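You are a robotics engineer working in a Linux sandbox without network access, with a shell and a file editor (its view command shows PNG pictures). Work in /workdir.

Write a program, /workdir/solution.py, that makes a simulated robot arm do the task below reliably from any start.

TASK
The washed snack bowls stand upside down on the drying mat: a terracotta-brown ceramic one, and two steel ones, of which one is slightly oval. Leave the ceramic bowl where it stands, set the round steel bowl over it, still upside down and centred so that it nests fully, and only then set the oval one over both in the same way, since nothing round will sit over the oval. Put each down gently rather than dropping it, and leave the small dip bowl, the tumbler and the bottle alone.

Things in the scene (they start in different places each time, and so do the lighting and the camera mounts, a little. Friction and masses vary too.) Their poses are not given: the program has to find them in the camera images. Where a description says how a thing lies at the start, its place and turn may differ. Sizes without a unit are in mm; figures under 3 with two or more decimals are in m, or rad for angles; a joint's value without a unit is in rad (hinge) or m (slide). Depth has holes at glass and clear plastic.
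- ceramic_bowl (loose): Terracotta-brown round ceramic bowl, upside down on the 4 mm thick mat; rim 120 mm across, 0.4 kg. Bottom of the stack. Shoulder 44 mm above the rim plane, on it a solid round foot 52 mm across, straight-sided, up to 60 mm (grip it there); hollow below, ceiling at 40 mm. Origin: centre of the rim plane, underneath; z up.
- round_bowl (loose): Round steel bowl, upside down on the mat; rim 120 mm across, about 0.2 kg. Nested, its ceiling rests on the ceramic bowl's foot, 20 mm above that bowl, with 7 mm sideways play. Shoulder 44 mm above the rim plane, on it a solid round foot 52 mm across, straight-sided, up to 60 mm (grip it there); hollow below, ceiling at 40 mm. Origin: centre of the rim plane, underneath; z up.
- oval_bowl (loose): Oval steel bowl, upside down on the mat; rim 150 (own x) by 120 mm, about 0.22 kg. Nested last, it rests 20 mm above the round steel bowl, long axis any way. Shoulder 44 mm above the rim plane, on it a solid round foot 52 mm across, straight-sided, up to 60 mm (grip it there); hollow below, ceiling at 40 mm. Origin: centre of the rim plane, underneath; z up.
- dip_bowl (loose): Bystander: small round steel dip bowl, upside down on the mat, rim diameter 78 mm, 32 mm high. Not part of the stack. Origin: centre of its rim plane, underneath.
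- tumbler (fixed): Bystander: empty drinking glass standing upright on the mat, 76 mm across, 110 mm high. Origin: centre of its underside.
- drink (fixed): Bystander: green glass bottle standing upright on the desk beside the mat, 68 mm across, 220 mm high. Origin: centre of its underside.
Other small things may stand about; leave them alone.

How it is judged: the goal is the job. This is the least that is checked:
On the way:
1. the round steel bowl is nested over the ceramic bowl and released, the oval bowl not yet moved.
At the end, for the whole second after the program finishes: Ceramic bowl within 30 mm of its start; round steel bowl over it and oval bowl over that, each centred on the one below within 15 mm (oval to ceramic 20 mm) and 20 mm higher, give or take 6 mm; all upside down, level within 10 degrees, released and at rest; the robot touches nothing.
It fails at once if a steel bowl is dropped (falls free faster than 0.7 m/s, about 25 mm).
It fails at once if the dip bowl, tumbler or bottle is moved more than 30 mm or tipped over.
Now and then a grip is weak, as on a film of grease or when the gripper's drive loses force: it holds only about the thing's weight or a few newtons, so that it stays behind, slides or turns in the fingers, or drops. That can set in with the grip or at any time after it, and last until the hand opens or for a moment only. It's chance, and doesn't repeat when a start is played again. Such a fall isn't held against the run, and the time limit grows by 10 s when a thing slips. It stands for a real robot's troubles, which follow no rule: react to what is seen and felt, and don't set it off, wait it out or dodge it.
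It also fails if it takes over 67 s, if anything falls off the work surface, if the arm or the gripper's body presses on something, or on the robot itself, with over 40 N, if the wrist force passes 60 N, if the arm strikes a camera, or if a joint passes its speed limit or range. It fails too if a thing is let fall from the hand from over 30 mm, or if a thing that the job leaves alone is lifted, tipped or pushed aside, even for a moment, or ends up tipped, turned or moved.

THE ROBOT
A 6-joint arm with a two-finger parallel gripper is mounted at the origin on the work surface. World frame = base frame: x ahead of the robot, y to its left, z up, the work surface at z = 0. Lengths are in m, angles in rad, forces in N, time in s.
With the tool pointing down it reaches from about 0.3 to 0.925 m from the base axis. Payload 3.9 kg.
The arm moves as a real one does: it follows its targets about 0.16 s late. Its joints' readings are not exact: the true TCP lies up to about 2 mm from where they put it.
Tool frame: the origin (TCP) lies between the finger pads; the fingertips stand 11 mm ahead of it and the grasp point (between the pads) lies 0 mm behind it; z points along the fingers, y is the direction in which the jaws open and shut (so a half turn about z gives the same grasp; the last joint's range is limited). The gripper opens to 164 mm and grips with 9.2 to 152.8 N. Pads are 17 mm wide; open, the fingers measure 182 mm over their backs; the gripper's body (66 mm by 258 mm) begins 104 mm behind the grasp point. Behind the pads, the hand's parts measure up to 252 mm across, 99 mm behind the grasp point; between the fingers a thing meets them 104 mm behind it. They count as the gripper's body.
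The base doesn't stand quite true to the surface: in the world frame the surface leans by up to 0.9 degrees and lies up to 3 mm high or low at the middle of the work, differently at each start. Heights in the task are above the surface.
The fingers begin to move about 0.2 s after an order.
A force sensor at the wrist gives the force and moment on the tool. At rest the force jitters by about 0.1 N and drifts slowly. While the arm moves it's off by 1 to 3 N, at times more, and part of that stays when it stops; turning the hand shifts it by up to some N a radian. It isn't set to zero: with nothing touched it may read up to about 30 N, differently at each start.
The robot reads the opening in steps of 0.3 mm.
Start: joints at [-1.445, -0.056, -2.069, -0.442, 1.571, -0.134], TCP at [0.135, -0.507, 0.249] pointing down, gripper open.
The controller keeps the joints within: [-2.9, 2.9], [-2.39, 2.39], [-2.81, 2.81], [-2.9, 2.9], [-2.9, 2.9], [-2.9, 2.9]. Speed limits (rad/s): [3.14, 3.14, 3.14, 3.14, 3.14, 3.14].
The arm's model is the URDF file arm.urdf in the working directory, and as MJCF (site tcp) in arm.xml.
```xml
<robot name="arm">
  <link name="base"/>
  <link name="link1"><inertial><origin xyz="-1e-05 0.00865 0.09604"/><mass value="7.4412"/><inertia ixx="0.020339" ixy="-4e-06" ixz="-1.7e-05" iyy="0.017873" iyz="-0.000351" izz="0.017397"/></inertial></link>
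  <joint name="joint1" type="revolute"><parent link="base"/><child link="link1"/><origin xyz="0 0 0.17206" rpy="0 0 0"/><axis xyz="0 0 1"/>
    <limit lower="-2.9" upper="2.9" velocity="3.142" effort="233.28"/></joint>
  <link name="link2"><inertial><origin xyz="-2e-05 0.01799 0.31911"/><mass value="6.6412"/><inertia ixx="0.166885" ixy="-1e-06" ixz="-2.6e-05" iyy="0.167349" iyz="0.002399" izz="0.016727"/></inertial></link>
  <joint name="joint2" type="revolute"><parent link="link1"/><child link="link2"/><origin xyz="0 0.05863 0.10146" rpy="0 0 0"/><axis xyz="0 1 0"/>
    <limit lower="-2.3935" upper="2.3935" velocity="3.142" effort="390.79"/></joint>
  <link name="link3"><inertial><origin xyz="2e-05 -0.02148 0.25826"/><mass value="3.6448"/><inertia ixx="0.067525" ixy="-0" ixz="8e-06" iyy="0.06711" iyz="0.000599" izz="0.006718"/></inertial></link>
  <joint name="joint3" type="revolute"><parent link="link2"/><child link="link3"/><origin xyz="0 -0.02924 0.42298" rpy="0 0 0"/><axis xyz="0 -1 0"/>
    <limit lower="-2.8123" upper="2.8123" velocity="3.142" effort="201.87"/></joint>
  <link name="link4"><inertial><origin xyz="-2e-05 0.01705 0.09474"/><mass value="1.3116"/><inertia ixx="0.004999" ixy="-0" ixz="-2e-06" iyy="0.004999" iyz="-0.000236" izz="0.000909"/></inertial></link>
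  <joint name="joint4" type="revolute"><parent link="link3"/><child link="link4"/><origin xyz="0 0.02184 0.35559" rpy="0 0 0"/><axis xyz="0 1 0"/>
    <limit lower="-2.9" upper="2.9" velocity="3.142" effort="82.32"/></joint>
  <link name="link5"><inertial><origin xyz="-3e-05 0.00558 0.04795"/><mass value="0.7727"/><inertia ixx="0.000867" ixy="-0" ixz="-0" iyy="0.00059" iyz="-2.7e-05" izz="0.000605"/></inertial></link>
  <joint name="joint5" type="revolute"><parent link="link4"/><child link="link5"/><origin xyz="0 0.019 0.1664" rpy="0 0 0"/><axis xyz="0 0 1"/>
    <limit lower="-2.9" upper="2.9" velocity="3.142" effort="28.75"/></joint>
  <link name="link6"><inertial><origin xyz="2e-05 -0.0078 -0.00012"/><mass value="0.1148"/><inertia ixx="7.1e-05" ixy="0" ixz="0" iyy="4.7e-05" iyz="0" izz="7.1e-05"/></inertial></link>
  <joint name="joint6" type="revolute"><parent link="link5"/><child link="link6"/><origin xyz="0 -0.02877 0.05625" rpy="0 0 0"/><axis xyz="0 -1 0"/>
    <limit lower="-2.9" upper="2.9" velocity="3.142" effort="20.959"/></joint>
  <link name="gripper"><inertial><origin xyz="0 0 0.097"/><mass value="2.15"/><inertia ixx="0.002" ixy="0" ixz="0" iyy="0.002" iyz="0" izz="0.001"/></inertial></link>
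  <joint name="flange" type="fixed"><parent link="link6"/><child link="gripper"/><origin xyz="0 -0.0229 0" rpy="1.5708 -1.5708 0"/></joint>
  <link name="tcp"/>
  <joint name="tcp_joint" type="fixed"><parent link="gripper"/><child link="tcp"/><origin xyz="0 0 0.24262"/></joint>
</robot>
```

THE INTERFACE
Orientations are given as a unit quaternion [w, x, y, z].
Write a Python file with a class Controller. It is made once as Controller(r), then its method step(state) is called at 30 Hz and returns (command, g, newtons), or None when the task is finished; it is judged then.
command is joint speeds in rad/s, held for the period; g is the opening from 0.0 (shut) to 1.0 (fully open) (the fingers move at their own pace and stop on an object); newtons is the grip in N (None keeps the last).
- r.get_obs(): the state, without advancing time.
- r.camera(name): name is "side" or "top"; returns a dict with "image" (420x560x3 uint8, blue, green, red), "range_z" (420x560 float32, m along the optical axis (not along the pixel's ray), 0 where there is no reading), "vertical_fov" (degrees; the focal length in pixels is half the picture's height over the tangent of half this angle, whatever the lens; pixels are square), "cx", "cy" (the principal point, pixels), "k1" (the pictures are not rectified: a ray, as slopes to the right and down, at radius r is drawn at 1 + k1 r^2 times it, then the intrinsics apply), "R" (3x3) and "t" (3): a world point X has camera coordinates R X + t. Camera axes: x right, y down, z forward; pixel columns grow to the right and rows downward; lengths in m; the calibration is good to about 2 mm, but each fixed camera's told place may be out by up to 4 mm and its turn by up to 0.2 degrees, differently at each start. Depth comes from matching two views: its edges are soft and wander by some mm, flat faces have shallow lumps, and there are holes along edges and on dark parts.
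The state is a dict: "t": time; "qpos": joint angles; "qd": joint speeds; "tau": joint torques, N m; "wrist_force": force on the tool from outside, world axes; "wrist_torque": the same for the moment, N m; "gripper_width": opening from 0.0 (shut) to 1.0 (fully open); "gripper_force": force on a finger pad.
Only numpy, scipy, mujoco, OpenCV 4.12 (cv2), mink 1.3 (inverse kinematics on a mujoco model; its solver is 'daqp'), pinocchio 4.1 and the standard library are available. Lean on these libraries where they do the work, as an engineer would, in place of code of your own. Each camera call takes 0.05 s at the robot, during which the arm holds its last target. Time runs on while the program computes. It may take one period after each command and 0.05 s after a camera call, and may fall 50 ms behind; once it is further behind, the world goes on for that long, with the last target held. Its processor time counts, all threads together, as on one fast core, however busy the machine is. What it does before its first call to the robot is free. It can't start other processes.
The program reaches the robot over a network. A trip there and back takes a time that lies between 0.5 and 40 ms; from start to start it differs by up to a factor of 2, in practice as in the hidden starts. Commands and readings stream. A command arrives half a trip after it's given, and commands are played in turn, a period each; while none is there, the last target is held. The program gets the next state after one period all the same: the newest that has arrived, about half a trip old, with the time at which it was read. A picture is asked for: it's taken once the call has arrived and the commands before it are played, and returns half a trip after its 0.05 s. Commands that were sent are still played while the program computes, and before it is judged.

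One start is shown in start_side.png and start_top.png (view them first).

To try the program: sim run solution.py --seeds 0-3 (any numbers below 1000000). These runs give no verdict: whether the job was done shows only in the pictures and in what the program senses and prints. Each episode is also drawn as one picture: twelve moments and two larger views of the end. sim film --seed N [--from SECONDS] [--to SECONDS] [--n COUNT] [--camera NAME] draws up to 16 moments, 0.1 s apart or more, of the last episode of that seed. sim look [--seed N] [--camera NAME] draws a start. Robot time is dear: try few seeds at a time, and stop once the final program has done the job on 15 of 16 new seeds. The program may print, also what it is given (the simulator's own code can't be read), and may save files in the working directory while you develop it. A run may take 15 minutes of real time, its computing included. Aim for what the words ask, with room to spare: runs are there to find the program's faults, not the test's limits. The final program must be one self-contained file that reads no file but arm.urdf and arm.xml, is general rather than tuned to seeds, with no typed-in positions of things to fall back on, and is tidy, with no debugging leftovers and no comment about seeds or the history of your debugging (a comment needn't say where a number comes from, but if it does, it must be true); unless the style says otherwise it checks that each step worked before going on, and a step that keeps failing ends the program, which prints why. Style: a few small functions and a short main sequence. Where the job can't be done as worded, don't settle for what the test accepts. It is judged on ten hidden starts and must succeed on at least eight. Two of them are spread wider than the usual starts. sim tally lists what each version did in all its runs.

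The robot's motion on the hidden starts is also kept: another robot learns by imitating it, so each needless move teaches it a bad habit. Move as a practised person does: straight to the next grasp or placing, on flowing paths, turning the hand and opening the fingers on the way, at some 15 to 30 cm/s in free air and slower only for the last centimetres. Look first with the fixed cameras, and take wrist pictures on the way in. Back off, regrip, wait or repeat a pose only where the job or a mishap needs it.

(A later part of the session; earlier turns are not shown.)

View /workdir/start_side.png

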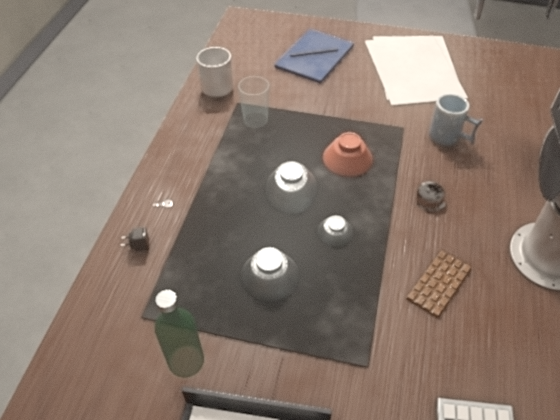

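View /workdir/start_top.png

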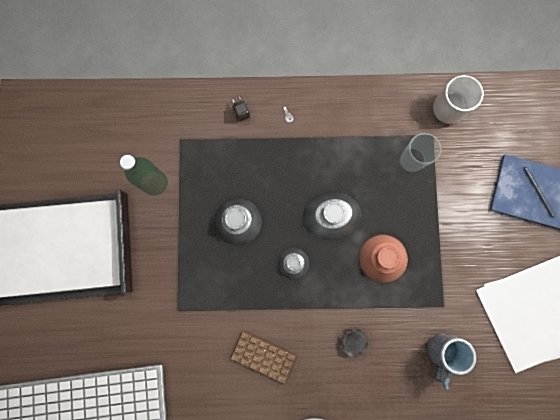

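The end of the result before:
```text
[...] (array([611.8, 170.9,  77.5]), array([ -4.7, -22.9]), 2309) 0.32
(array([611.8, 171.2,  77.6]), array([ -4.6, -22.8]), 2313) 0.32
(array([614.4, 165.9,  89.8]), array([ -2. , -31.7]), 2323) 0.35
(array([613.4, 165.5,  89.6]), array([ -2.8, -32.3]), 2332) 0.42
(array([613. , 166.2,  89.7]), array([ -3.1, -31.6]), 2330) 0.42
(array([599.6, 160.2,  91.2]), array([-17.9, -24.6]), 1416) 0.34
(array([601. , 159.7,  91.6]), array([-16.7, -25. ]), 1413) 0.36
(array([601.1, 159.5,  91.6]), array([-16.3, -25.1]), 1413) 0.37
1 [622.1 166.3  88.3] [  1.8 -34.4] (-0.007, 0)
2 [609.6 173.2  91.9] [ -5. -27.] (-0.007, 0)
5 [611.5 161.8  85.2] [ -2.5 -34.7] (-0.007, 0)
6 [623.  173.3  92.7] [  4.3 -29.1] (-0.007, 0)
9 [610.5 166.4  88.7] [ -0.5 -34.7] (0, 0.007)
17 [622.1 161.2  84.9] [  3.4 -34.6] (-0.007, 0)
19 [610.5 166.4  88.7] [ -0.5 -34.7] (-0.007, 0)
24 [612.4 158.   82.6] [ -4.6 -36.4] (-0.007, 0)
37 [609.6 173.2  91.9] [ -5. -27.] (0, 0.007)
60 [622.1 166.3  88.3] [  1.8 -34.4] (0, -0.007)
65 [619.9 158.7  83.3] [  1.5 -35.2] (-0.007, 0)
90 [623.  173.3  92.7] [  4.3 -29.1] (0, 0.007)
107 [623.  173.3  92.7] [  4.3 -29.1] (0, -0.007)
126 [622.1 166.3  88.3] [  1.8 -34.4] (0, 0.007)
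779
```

```bash
cd /workdir; (cat solution.py tail.py drop.py; echo "FR={'round':0.68,'oval':0.78}") > dev.py; sim run dev.py --seeds 4; sed -n '/^# -* the job/,$p' solution.py
```

```bash
cd /workdir; sim run solution.py --seeds 100-103
```

```text
seed 4: ran (25.46 s, 0.95 s of it while the program computed)
  peaks (forces smoothed over 0.04 s; joint_speed as a share of its limit): {'wrist_N': 11.66, 'joint_speed': 0.43}
  printed:
    {'ceramic': [617.0, 204.0], 'round': [588.0, -3.0], 'oval': [612.0, -181.0]} [2.8, 2.4, 13.3]
    t4.02 check (array([-2.7, -1.5, -0.8]), array([ 0.3, -0.6])) hand [0.7 0.2 0.8] w 51.1
    INDUCED round 5.1083
    round bowl: it slipped out of the fingers; looking again
    t6.71 search True {'ceramic': ([617.0, 204.0, 60.0], [0.0, 0.0]), 'round': ([611.0, 170.0, 78.0], [-5.0, -24.0]), 'oval': ([612.0, -181.0, 60.0], [0.0, 0.0])}
    t8.83 check (array([-4.5,  2.2, -0.3]), array([ -8.8, -23.8])) hand [0.8 0.1 1. ] w 51.4
    t11.67 check (array([ 1.3, -1.2, -0.6]), array([-0.2, -1.1])) hand [2.1 0.4 0.5] w 68.6
    t14.70 check (array([-2.3,  0.6, -1. ]), array([0.1, 3.7])) hand [ 0.7 -0.4  0.9] w 51.1
    INDUCED oval 16.4333
    oval bowl: it slipped out of the fingers; looking again
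    t18.00 search True {'ceramic': ([617.0, 204.0, 60.0], [0.0, 0.0]), 'round': ([617.0, 203.0, 80.0], [0.0, 0.0]), 'oval': ([612.0, 166.0, 90.0], [-6.0, -33.0])}
    t20.38 check (array([-2.1,  0.3, -0.4]), array([ -6.5, -40.2])) hand [ 0.7 -0.   0.9] w 51.1
    t23.37 check (array([-3. , -1.3, -1.1]), array([-2.1, -3. ])) hand [1.5 0.3 0. ] w 68.6
    done: both steel bowls are nested
    log 6678701
seed 4 drawn, picture: /workdir/pics/film_19_4.png
1 run
# ---------------------------------------------------------------- the job

def survey(robot):
    for _ in range(ATTEMPTS):
        try:
            return Scene(robot)
        except Mishap as mishap:
            reason = str(mishap)
    raise Failure(reason)


def pick(arm, scene, name, yaw):
    """Grip the bowl by its foot; return the offset from the cameras' frame to the arm's."""
    bowl = scene.bowls[name]
    if bowl.axis[2] < np.cos(np.radians(60)):
        raise Failure(f"the {name} bowl lies on its side, where its foot cannot be gripped")
    height = passing_height(arm.position, bowl.foot, scene.obstacles(), READY_OPENING / 2 + 0.02, FINGERTIP)
    height = max(height, max(other.foot[2] for other in scene.bowls.values()) + 0.05)
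    yield from arm.follow(arch(arm.position, bowl.foot, height, bowl.axis), hand_turn(yaw, bowl.axis))
    yield from arm.grip()
    held = scene.check(bowl, arm)
    if held is None:
        return np.zeros(3)
    # The jaws centre the foot, so an offset seen along them is the cameras' error.
    jaw = np.array([np.cos(yaw), np.sin(yaw), 0])
    return jaw * np.clip(0.8 * (bowl.middle - held.middle) @ jaw, -0.006, 0.006)


def place(arm, scene, name, seat, yaw):
    """Carry the held bowl to its seat, lower it until it rests, and let go."""
    sag = OVAL_RADIUS * np.hypot(*scene.bowls[name].axis[:2])
    height = passing_height(arm.position, seat, scene.obstacles(but=name), OVAL_RADIUS, BOWL_HEIGHT)
    height = max(height, seat[2] - NEST_STEP + BOWL_HEIGHT + CLEARANCE, arm.position[2] + 0.04) + sag / 2
    yield from arm.follow(arch(arm.position, seat + UP * TOUCH_ZONE, height), hand_turn(yaw), TOUCH_SPEED)
    yield from arm.touch_down(seat[2] - 0.01)
    yield from arm.release()


def put_back(arm, scene, name, yaw):
    """Return a bowl that is still in the hand to where it was taken from."""
    try:
        yield from place(arm, scene, name, scene.bowls[name].foot, yaw)
    except Mishap as mishap:
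        if arm.holding:
            raise Failure(f"the {name} bowl cannot be put down: {mishap}") from mishap


def find_again(arm, scene, name):
    """Draw the hand clear and look for a lost bowl, moving out of the cameras' way if need be."""
    yield from arm.loosen()
    if arm.position[2] < LOOK_HEIGHT - 0.005:
        back = arm.turn.apply(-UP) + UP
        yield from arm.shift(back * (LOOK_HEIGHT - arm.position[2]) / back[2])
    yield from arm.release()
    for _ in range(3):
        if scene.search(name, arm):
            return
        away = unit((arm.position - scene.eye["side"]) * (1, 1, 0))
        yield from arm.shift(0.14 * away + 0.04 * UP)
    if not scene.search(name, arm):
        raise Failure(f"the {name} bowl is nowhere to be seen standing foot up")


def nest(arm, scene, name, onto):
    """Set one bowl over another, and see that it sits there."""
    for _ in range(ATTEMPTS):
        seat = scene.bowls[onto].foot + UP * NEST_STEP
        yaw = choose_yaw(scene.bowls[name], seat, scene.obstacles(but=name), scene.eye["side"])
        try:
            offset = yield from pick(arm, scene, name, yaw)
            yield from place(arm, scene, name, seat + offset, yaw)
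            bowl = scene.check(Bowl(seat, stretch=scene.bowls[name].stretch), arm)
            if bowl is None or not is_nested(bowl, scene.bowls[onto]):
                raise Mishap("it is not seen to be nested")
        except Mishap as mishap:
            print(f"{name} bowl: {mishap}; looking again")
            if arm.holding:
                yield from put_back(arm, scene, name, yaw)
            yield from find_again(arm, scene, name)
            bowl = scene.bowls[name]
        if is_nested(bowl, scene.bowls[onto]):
            scene.bowls[name] = replace(bowl, foot=np.r_[(bowl.middle + 2 * seat)[:2] / 3, seat[2]], lean=(0.0, 0.0))
            return
    raise Failure(f"the {name} bowl is not nested after {ATTEMPTS} attempts")


def stack_bowls(robot, arm):
    scene = survey(robot)
    arm.begin(scene.mat)
    yield from nest(arm, scene, "round", onto="ceramic")
    yield from nest(arm, scene, "oval", onto="round")
    yield from arm.shift(0.06 * UP)
    print("done: both steel bowls are nested")


class Controller:
    def __init__(self, r):
        self.arm = Arm()
        self.job = stack_bowls(r, self.arm)

    def step(self, state):
        self.arm.state = state
        try:
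            return next(self.job, None)
        except Failure as failure:
            print(f"stopped: {failure}")
            return None
```

```text
seed 100: ran (17.45 s, 0.13 s of it while the program computed)
  peaks (forces smoothed over 0.04 s; joint_speed as a share of its limit): {'wrist_N': 12.89, 'joint_speed': 0.35}
  printed:
    done: both steel bowls are nested
seed 101: ran (16.63 s, 0.12 s of it while the program computed)
  peaks (forces smoothed over 0.04 s; joint_speed as a share of its limit): {'wrist_N': 13.37, 'joint_speed': 0.36}
  printed:
    done: both steel bowls are nested
seed 102: ran (14.02 s, 0.12 s of it while the program computed)
  peaks (forces smoothed over 0.04 s; joint_speed as a share of its limit): {'wrist_N': 14.41, 'joint_speed': 0.24}
  printed:
    done: both steel bowls are nested
seed 103: ran (18.92 s, 0.44 s of it while the program computed)
  peaks (forces smoothed over 0.04 s; joint_speed as a share of its limit): {'wrist_N': 14.61, 'joint_speed': 0.29}
  printed:
    oval bowl: it slipped out of the fingers; looking again
    done: both steel bowls are nested
seed 100 drawn, picture: /workdir/pics/film_23_100.png
seed 101 drawn, picture: /workdir/pics/film_23_101.png
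seed 102 drawn, picture: /workdir/pics/film_23_102.png
seed 103 drawn, picture: /workdir/pics/film_23_103.png
4 run
```

View /workdir/pics/film_23_103.png

```bash
cd /workdir; sim run solution.py --seeds 104-109
```

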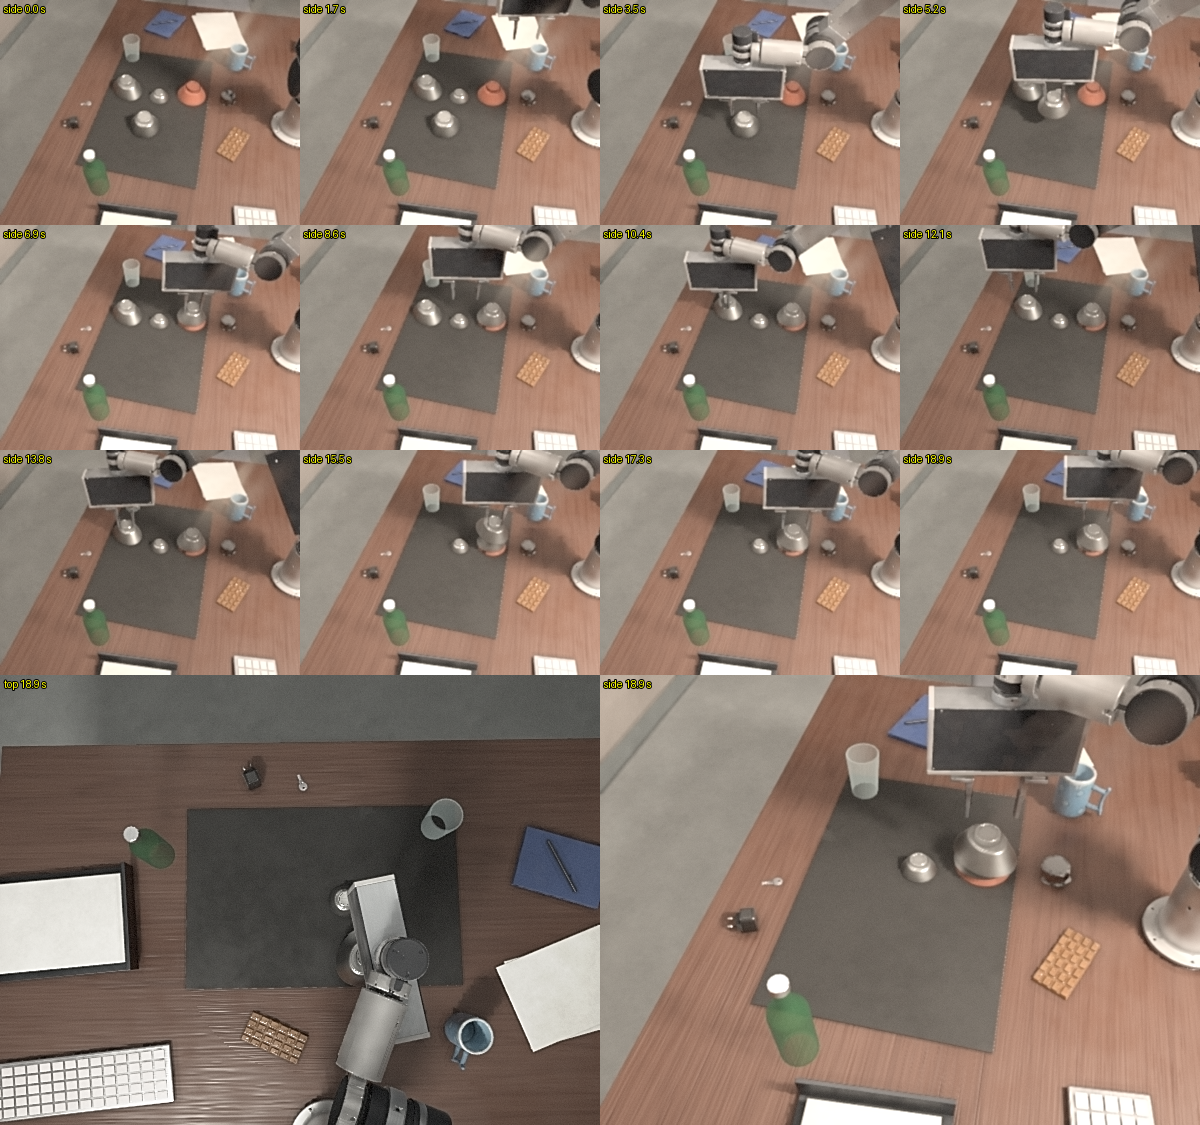

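```text
seed 104: ran (15.05 s, 0.12 s of it while the program computed)
  peaks (forces smoothed over 0.04 s; joint_speed as a share of its limit): {'wrist_N': 10.49, 'joint_speed': 0.24}
  printed:
    done: both steel bowls are nested
seed 105: ran (15.59 s, 0.13 s of it while the program computed)
  peaks (forces smoothed over 0.04 s; joint_speed as a share of its limit): {'wrist_N': 7.85, 'joint_speed': 0.29}
  printed:
    done: both steel bowls are nested
seed 106: ran (15.8 s, 0.12 s of it while the program computed)
  peaks (forces smoothed over 0.04 s; joint_speed as a share of its limit): {'wrist_N': 13.01, 'joint_speed': 0.25}
  printed:
    done: both steel bowls are nested
seed 107: ran (16.62 s, 0.12 s of it while the program computed)
  peaks (forces smoothed over 0.04 s; joint_speed as a share of its limit): {'wrist_N': 16.31, 'joint_speed': 0.27}
  printed:
    done: both steel bowls are nested
seed 108: ran (16.32 s, 0.09 s of it while the program computed)
  peaks (forces smoothed over 0.04 s; joint_speed as a share of its limit): {'wrist_N': 12.08, 'joint_speed': 0.29}
  printed:
    done: both steel bowls are nested
seed 109: ran (16.82 s, 0.1 s of it while the program computed)
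  peaks (forces smoothed over 0.04 s; joint_speed as a share of its limit): {'wrist_N': 9.44, 'joint_speed': 0.35}
  printed:
    done: both steel bowls are nested
seed 104 drawn, picture: /workdir/pics/film_29_104.png
seed 105 drawn, picture: /workdir/pics/film_29_105.png
seed 106 drawn, picture: /workdir/pics/film_29_106.png
seed 107 drawn, picture: /workdir/pics/film_29_107.png
seed 108 drawn, picture: /workdir/pics/film_29_108.png
seed 109 drawn, picture: /workdir/pics/film_29_109.png
6 run
```

```bash
cd /workdir; sim run solution.py --seeds 110-115 | grep -v drawn; python3 -c "
import cv2,numpy as np,glob
t=[]
for s in range(100,116):
    a=cv2.imread(glob.glob(f'pics/film_*_{s}.png')[0])
    x=np.hstack([cv2.resize(a[:225,:300],(600,450),interpolation=cv2.INTER_CUBIC)[30:420,130:530],a[675:,600:][30:420,130:530]]);cv2.putText(x,str(s),(5,25),0,.8,(0,255,255),2);t.append(x)
for n,k in(('a',0),('b',8)):cv2.imwrite(n+'.png',np.vstack([np.hstack(t[k+2*i:k+2*i+2]) for i in range(4)]))"
```

View /workdir/a.png

View /workdir/b.png

```text
seed 110: ran (16.64 s, 0.13 s of it while the program computed)
  peaks (forces smoothed over 0.04 s; joint_speed as a share of its limit): {'wrist_N': 12.79, 'joint_speed': 0.23}
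  printed:
    done: both steel bowls are nested
seed 111: ran (14.77 s, 0.11 s of it while the program computed)
  peaks (forces smoothed over 0.04 s; joint_speed as a share of its limit): {'wrist_N': 13.37, 'joint_speed': 0.25}
  printed:
    done: both steel bowls are nested
seed 112: ran (14.97 s, 0.12 s of it while the program computed)
  peaks (forces smoothed over 0.04 s; joint_speed as a share of its limit): {'wrist_N': 15.42, 'joint_speed': 0.24}
  printed:
    done: both steel bowls are nested
seed 113: ran (14.94 s, 0.12 s of it while the program computed)
  peaks (forces smoothed over 0.04 s; joint_speed as a share of its limit): {'wrist_N': 9.17, 'joint_speed': 0.24}
  printed:
    done: both steel bowls are nested
seed 114: ran (15.02 s, 0.08 s of it while the program computed)
  peaks (forces smoothed over 0.04 s; joint_speed as a share of its limit): {'wrist_N': 8.55, 'joint_speed': 0.23}
  printed:
    done: both steel bowls are nested
seed 115: ran (14.84 s, 0.1 s of it while the program computed)
  peaks (forces smoothed over 0.04 s; joint_speed as a share of its limit): {'wrist_N': 9.08, 'joint_speed': 0.3}
  printed:
    done: both steel bowls are nested
6 run
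```

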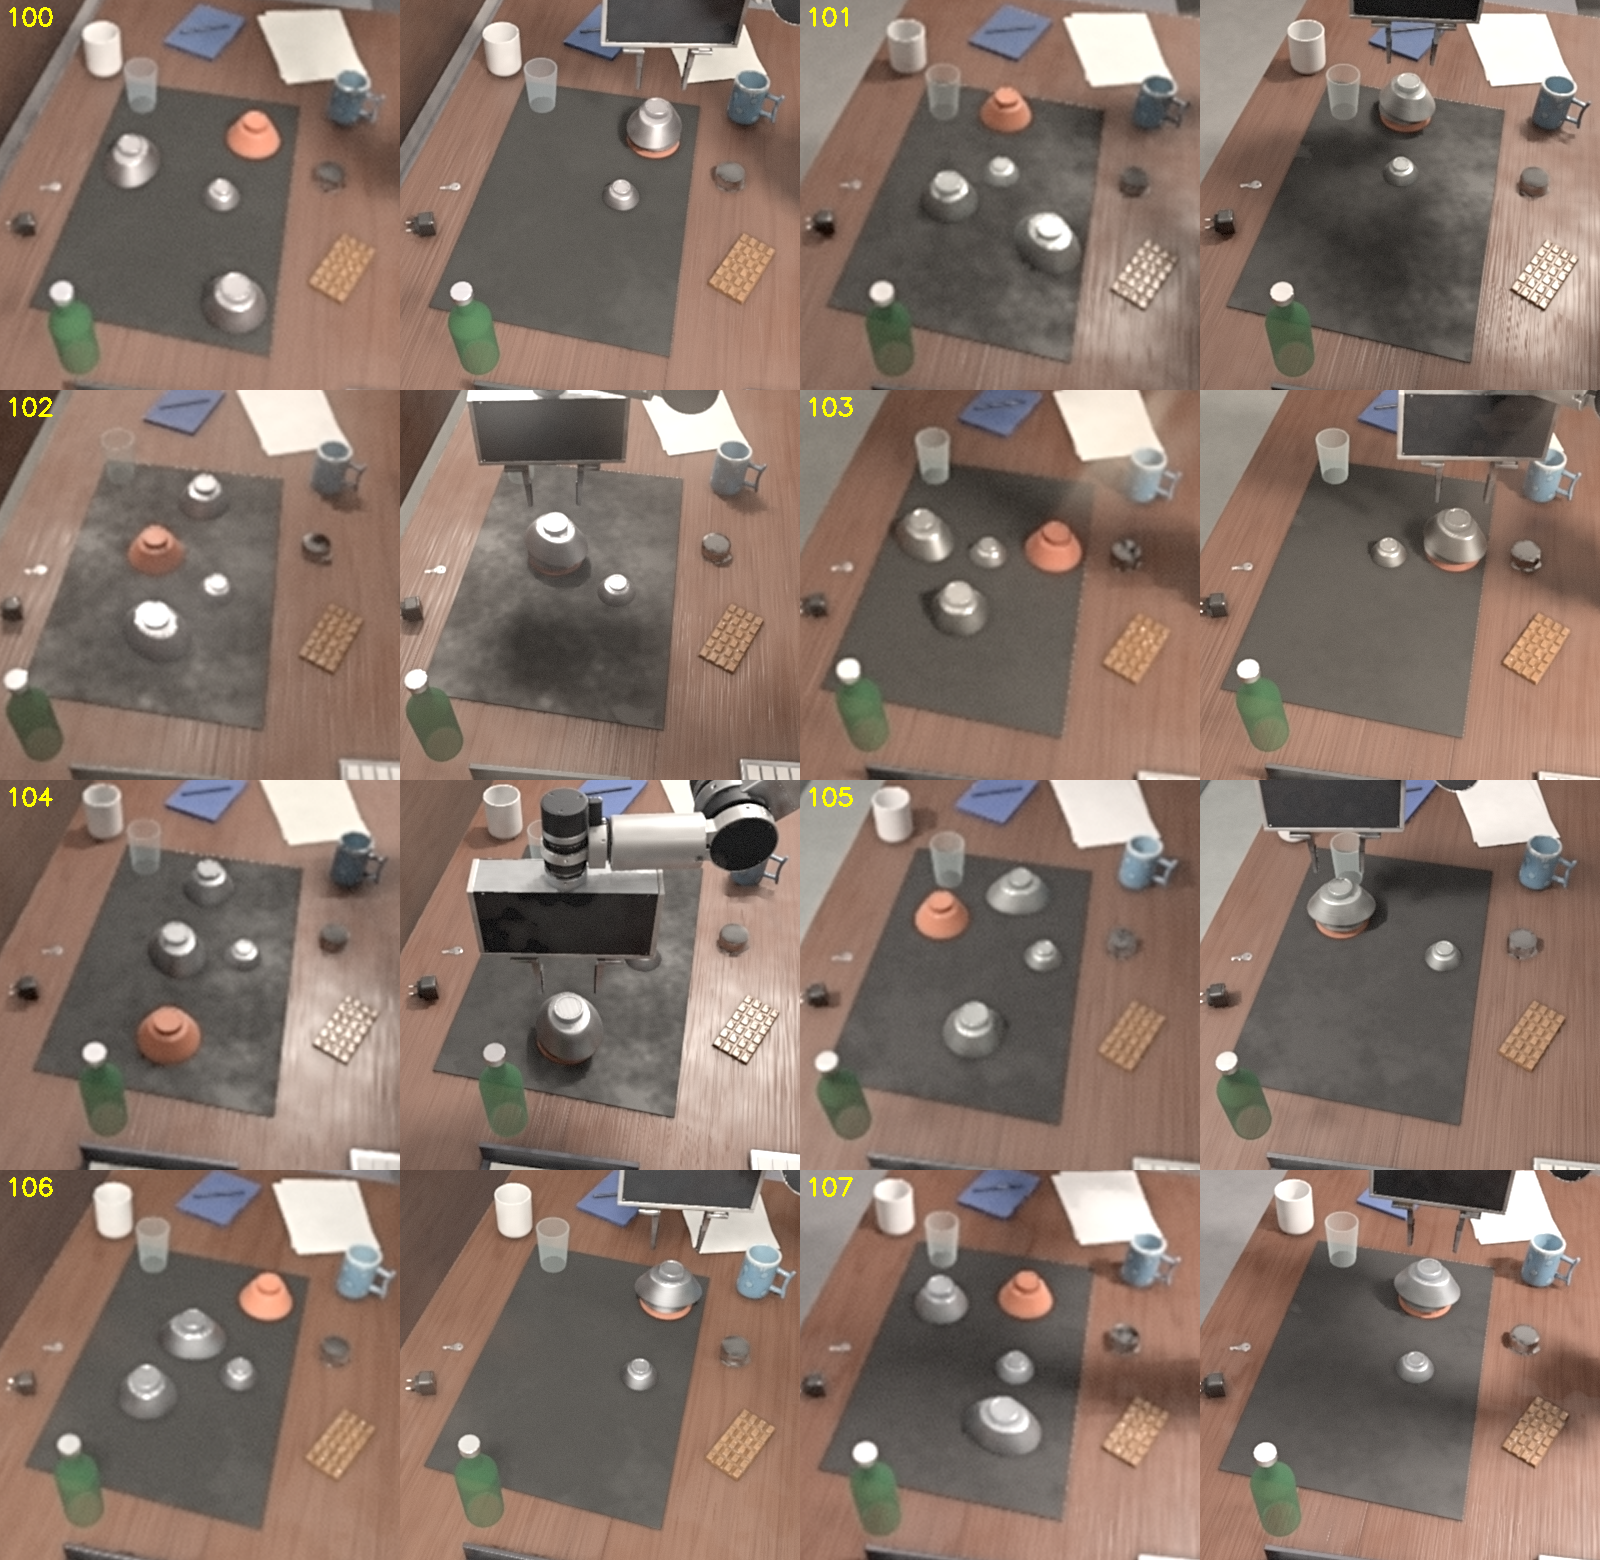

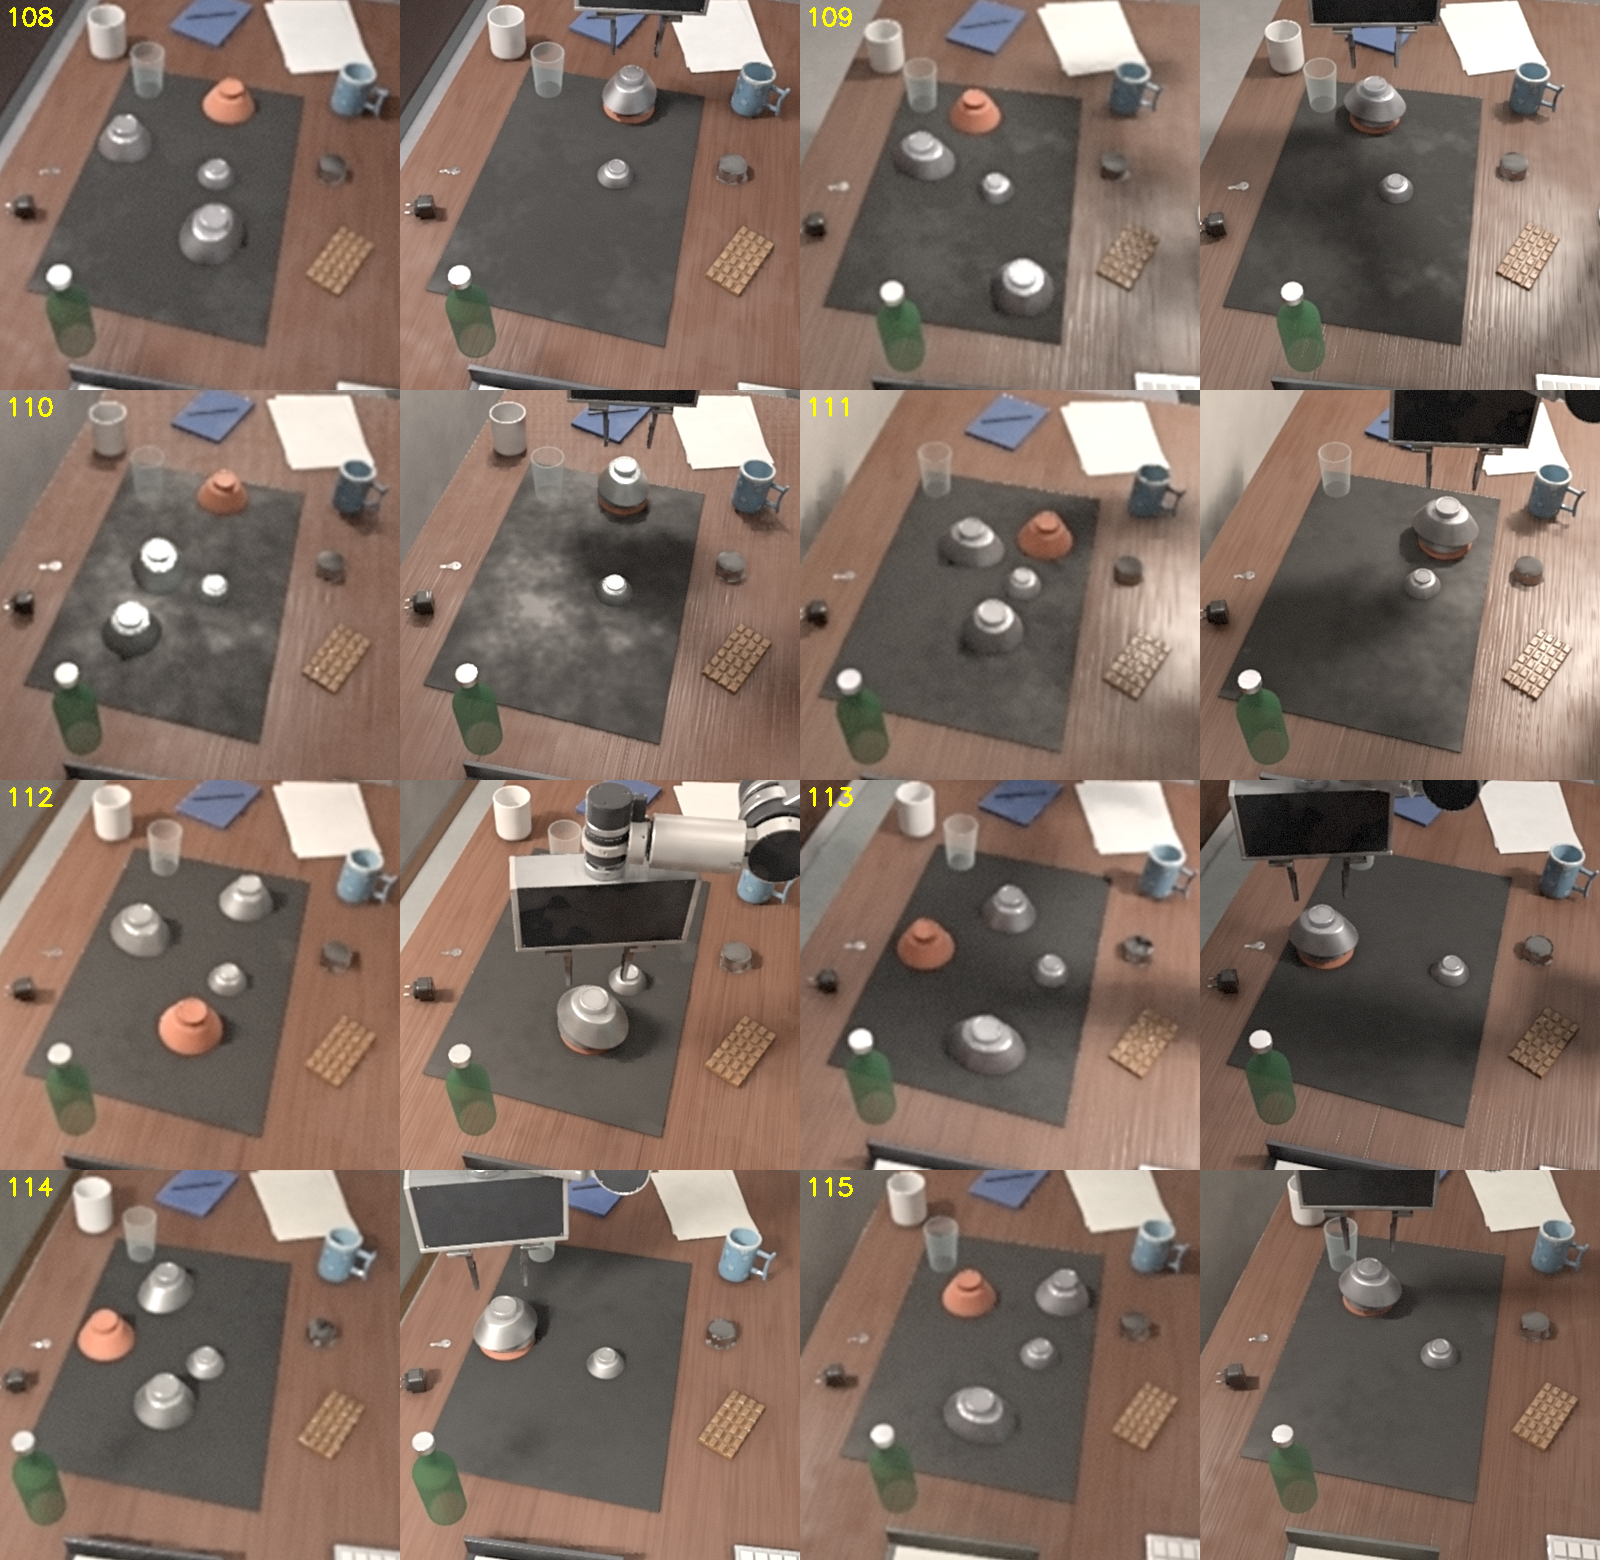

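```bash
cd /workdir; sim tally; grep -n -i -E "seed|debug|pickle|open\(|print\(" solution.py; wc -l solution.py; rm -rf cap.py dev.py drop.py tail.py off.py off[2-5].py ov.py p1.py p2.py pl.py v.py a.png b.png log_*.pkl data __pycache__; ls
```

```text
version 1, cap.py: 8 runs, on seeds 0-7; peak wrist force 0 N, highest fall 0 mm, largest shift of a thing to be left alone 0 mm
version 2, dev.py: 2 runs, on seeds 0-1; peak wrist force 13 N, highest fall 0 mm, largest shift of a thing to be left alone 0 mm
version 3, dev.py: 2 runs, on seeds 2-3; peak wrist force 10 N, highest fall 59 mm, largest shift of a thing to be left alone 0 mm
version 4, dev.py: 2 runs, on seeds 4-5; peak wrist force 60 N, highest fall 28 mm, largest shift of a thing to be left alone 2 mm
version 5, dev.py: 1 runs, on seeds 6; peak wrist force 13 N, highest fall 61 mm, largest shift of a thing to be left alone 29 mm
version 6, dev.py: 1 runs, on seeds 4; peak wrist force 19 N, highest fall 26 mm, largest shift of a thing to be left alone 0 mm
version 7, dev.py: 2 runs, on seeds 7-8; peak wrist force 16 N, highest fall 49 mm, largest shift of a thing to be left alone 4 mm
version 8, dev.py: 1 runs, on seeds 4; peak wrist force 12 N, highest fall 23 mm, largest shift of a thing to be left alone 0 mm
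version 9, solution.py as it stands: 16 runs, on seeds 100-115; peak wrist force 16 N, highest fall 0 mm, largest shift of a thing to be left alone 0 mm
612:            print(f"{name} bowl: {mishap}; looking again")
629:    print("done: both steel bowls are nested")
642:            print(f"stopped: {failure}")
643 solution.py
arm.urdf
arm.xml
pics
solution.py
start_side.png
start_top.png
```

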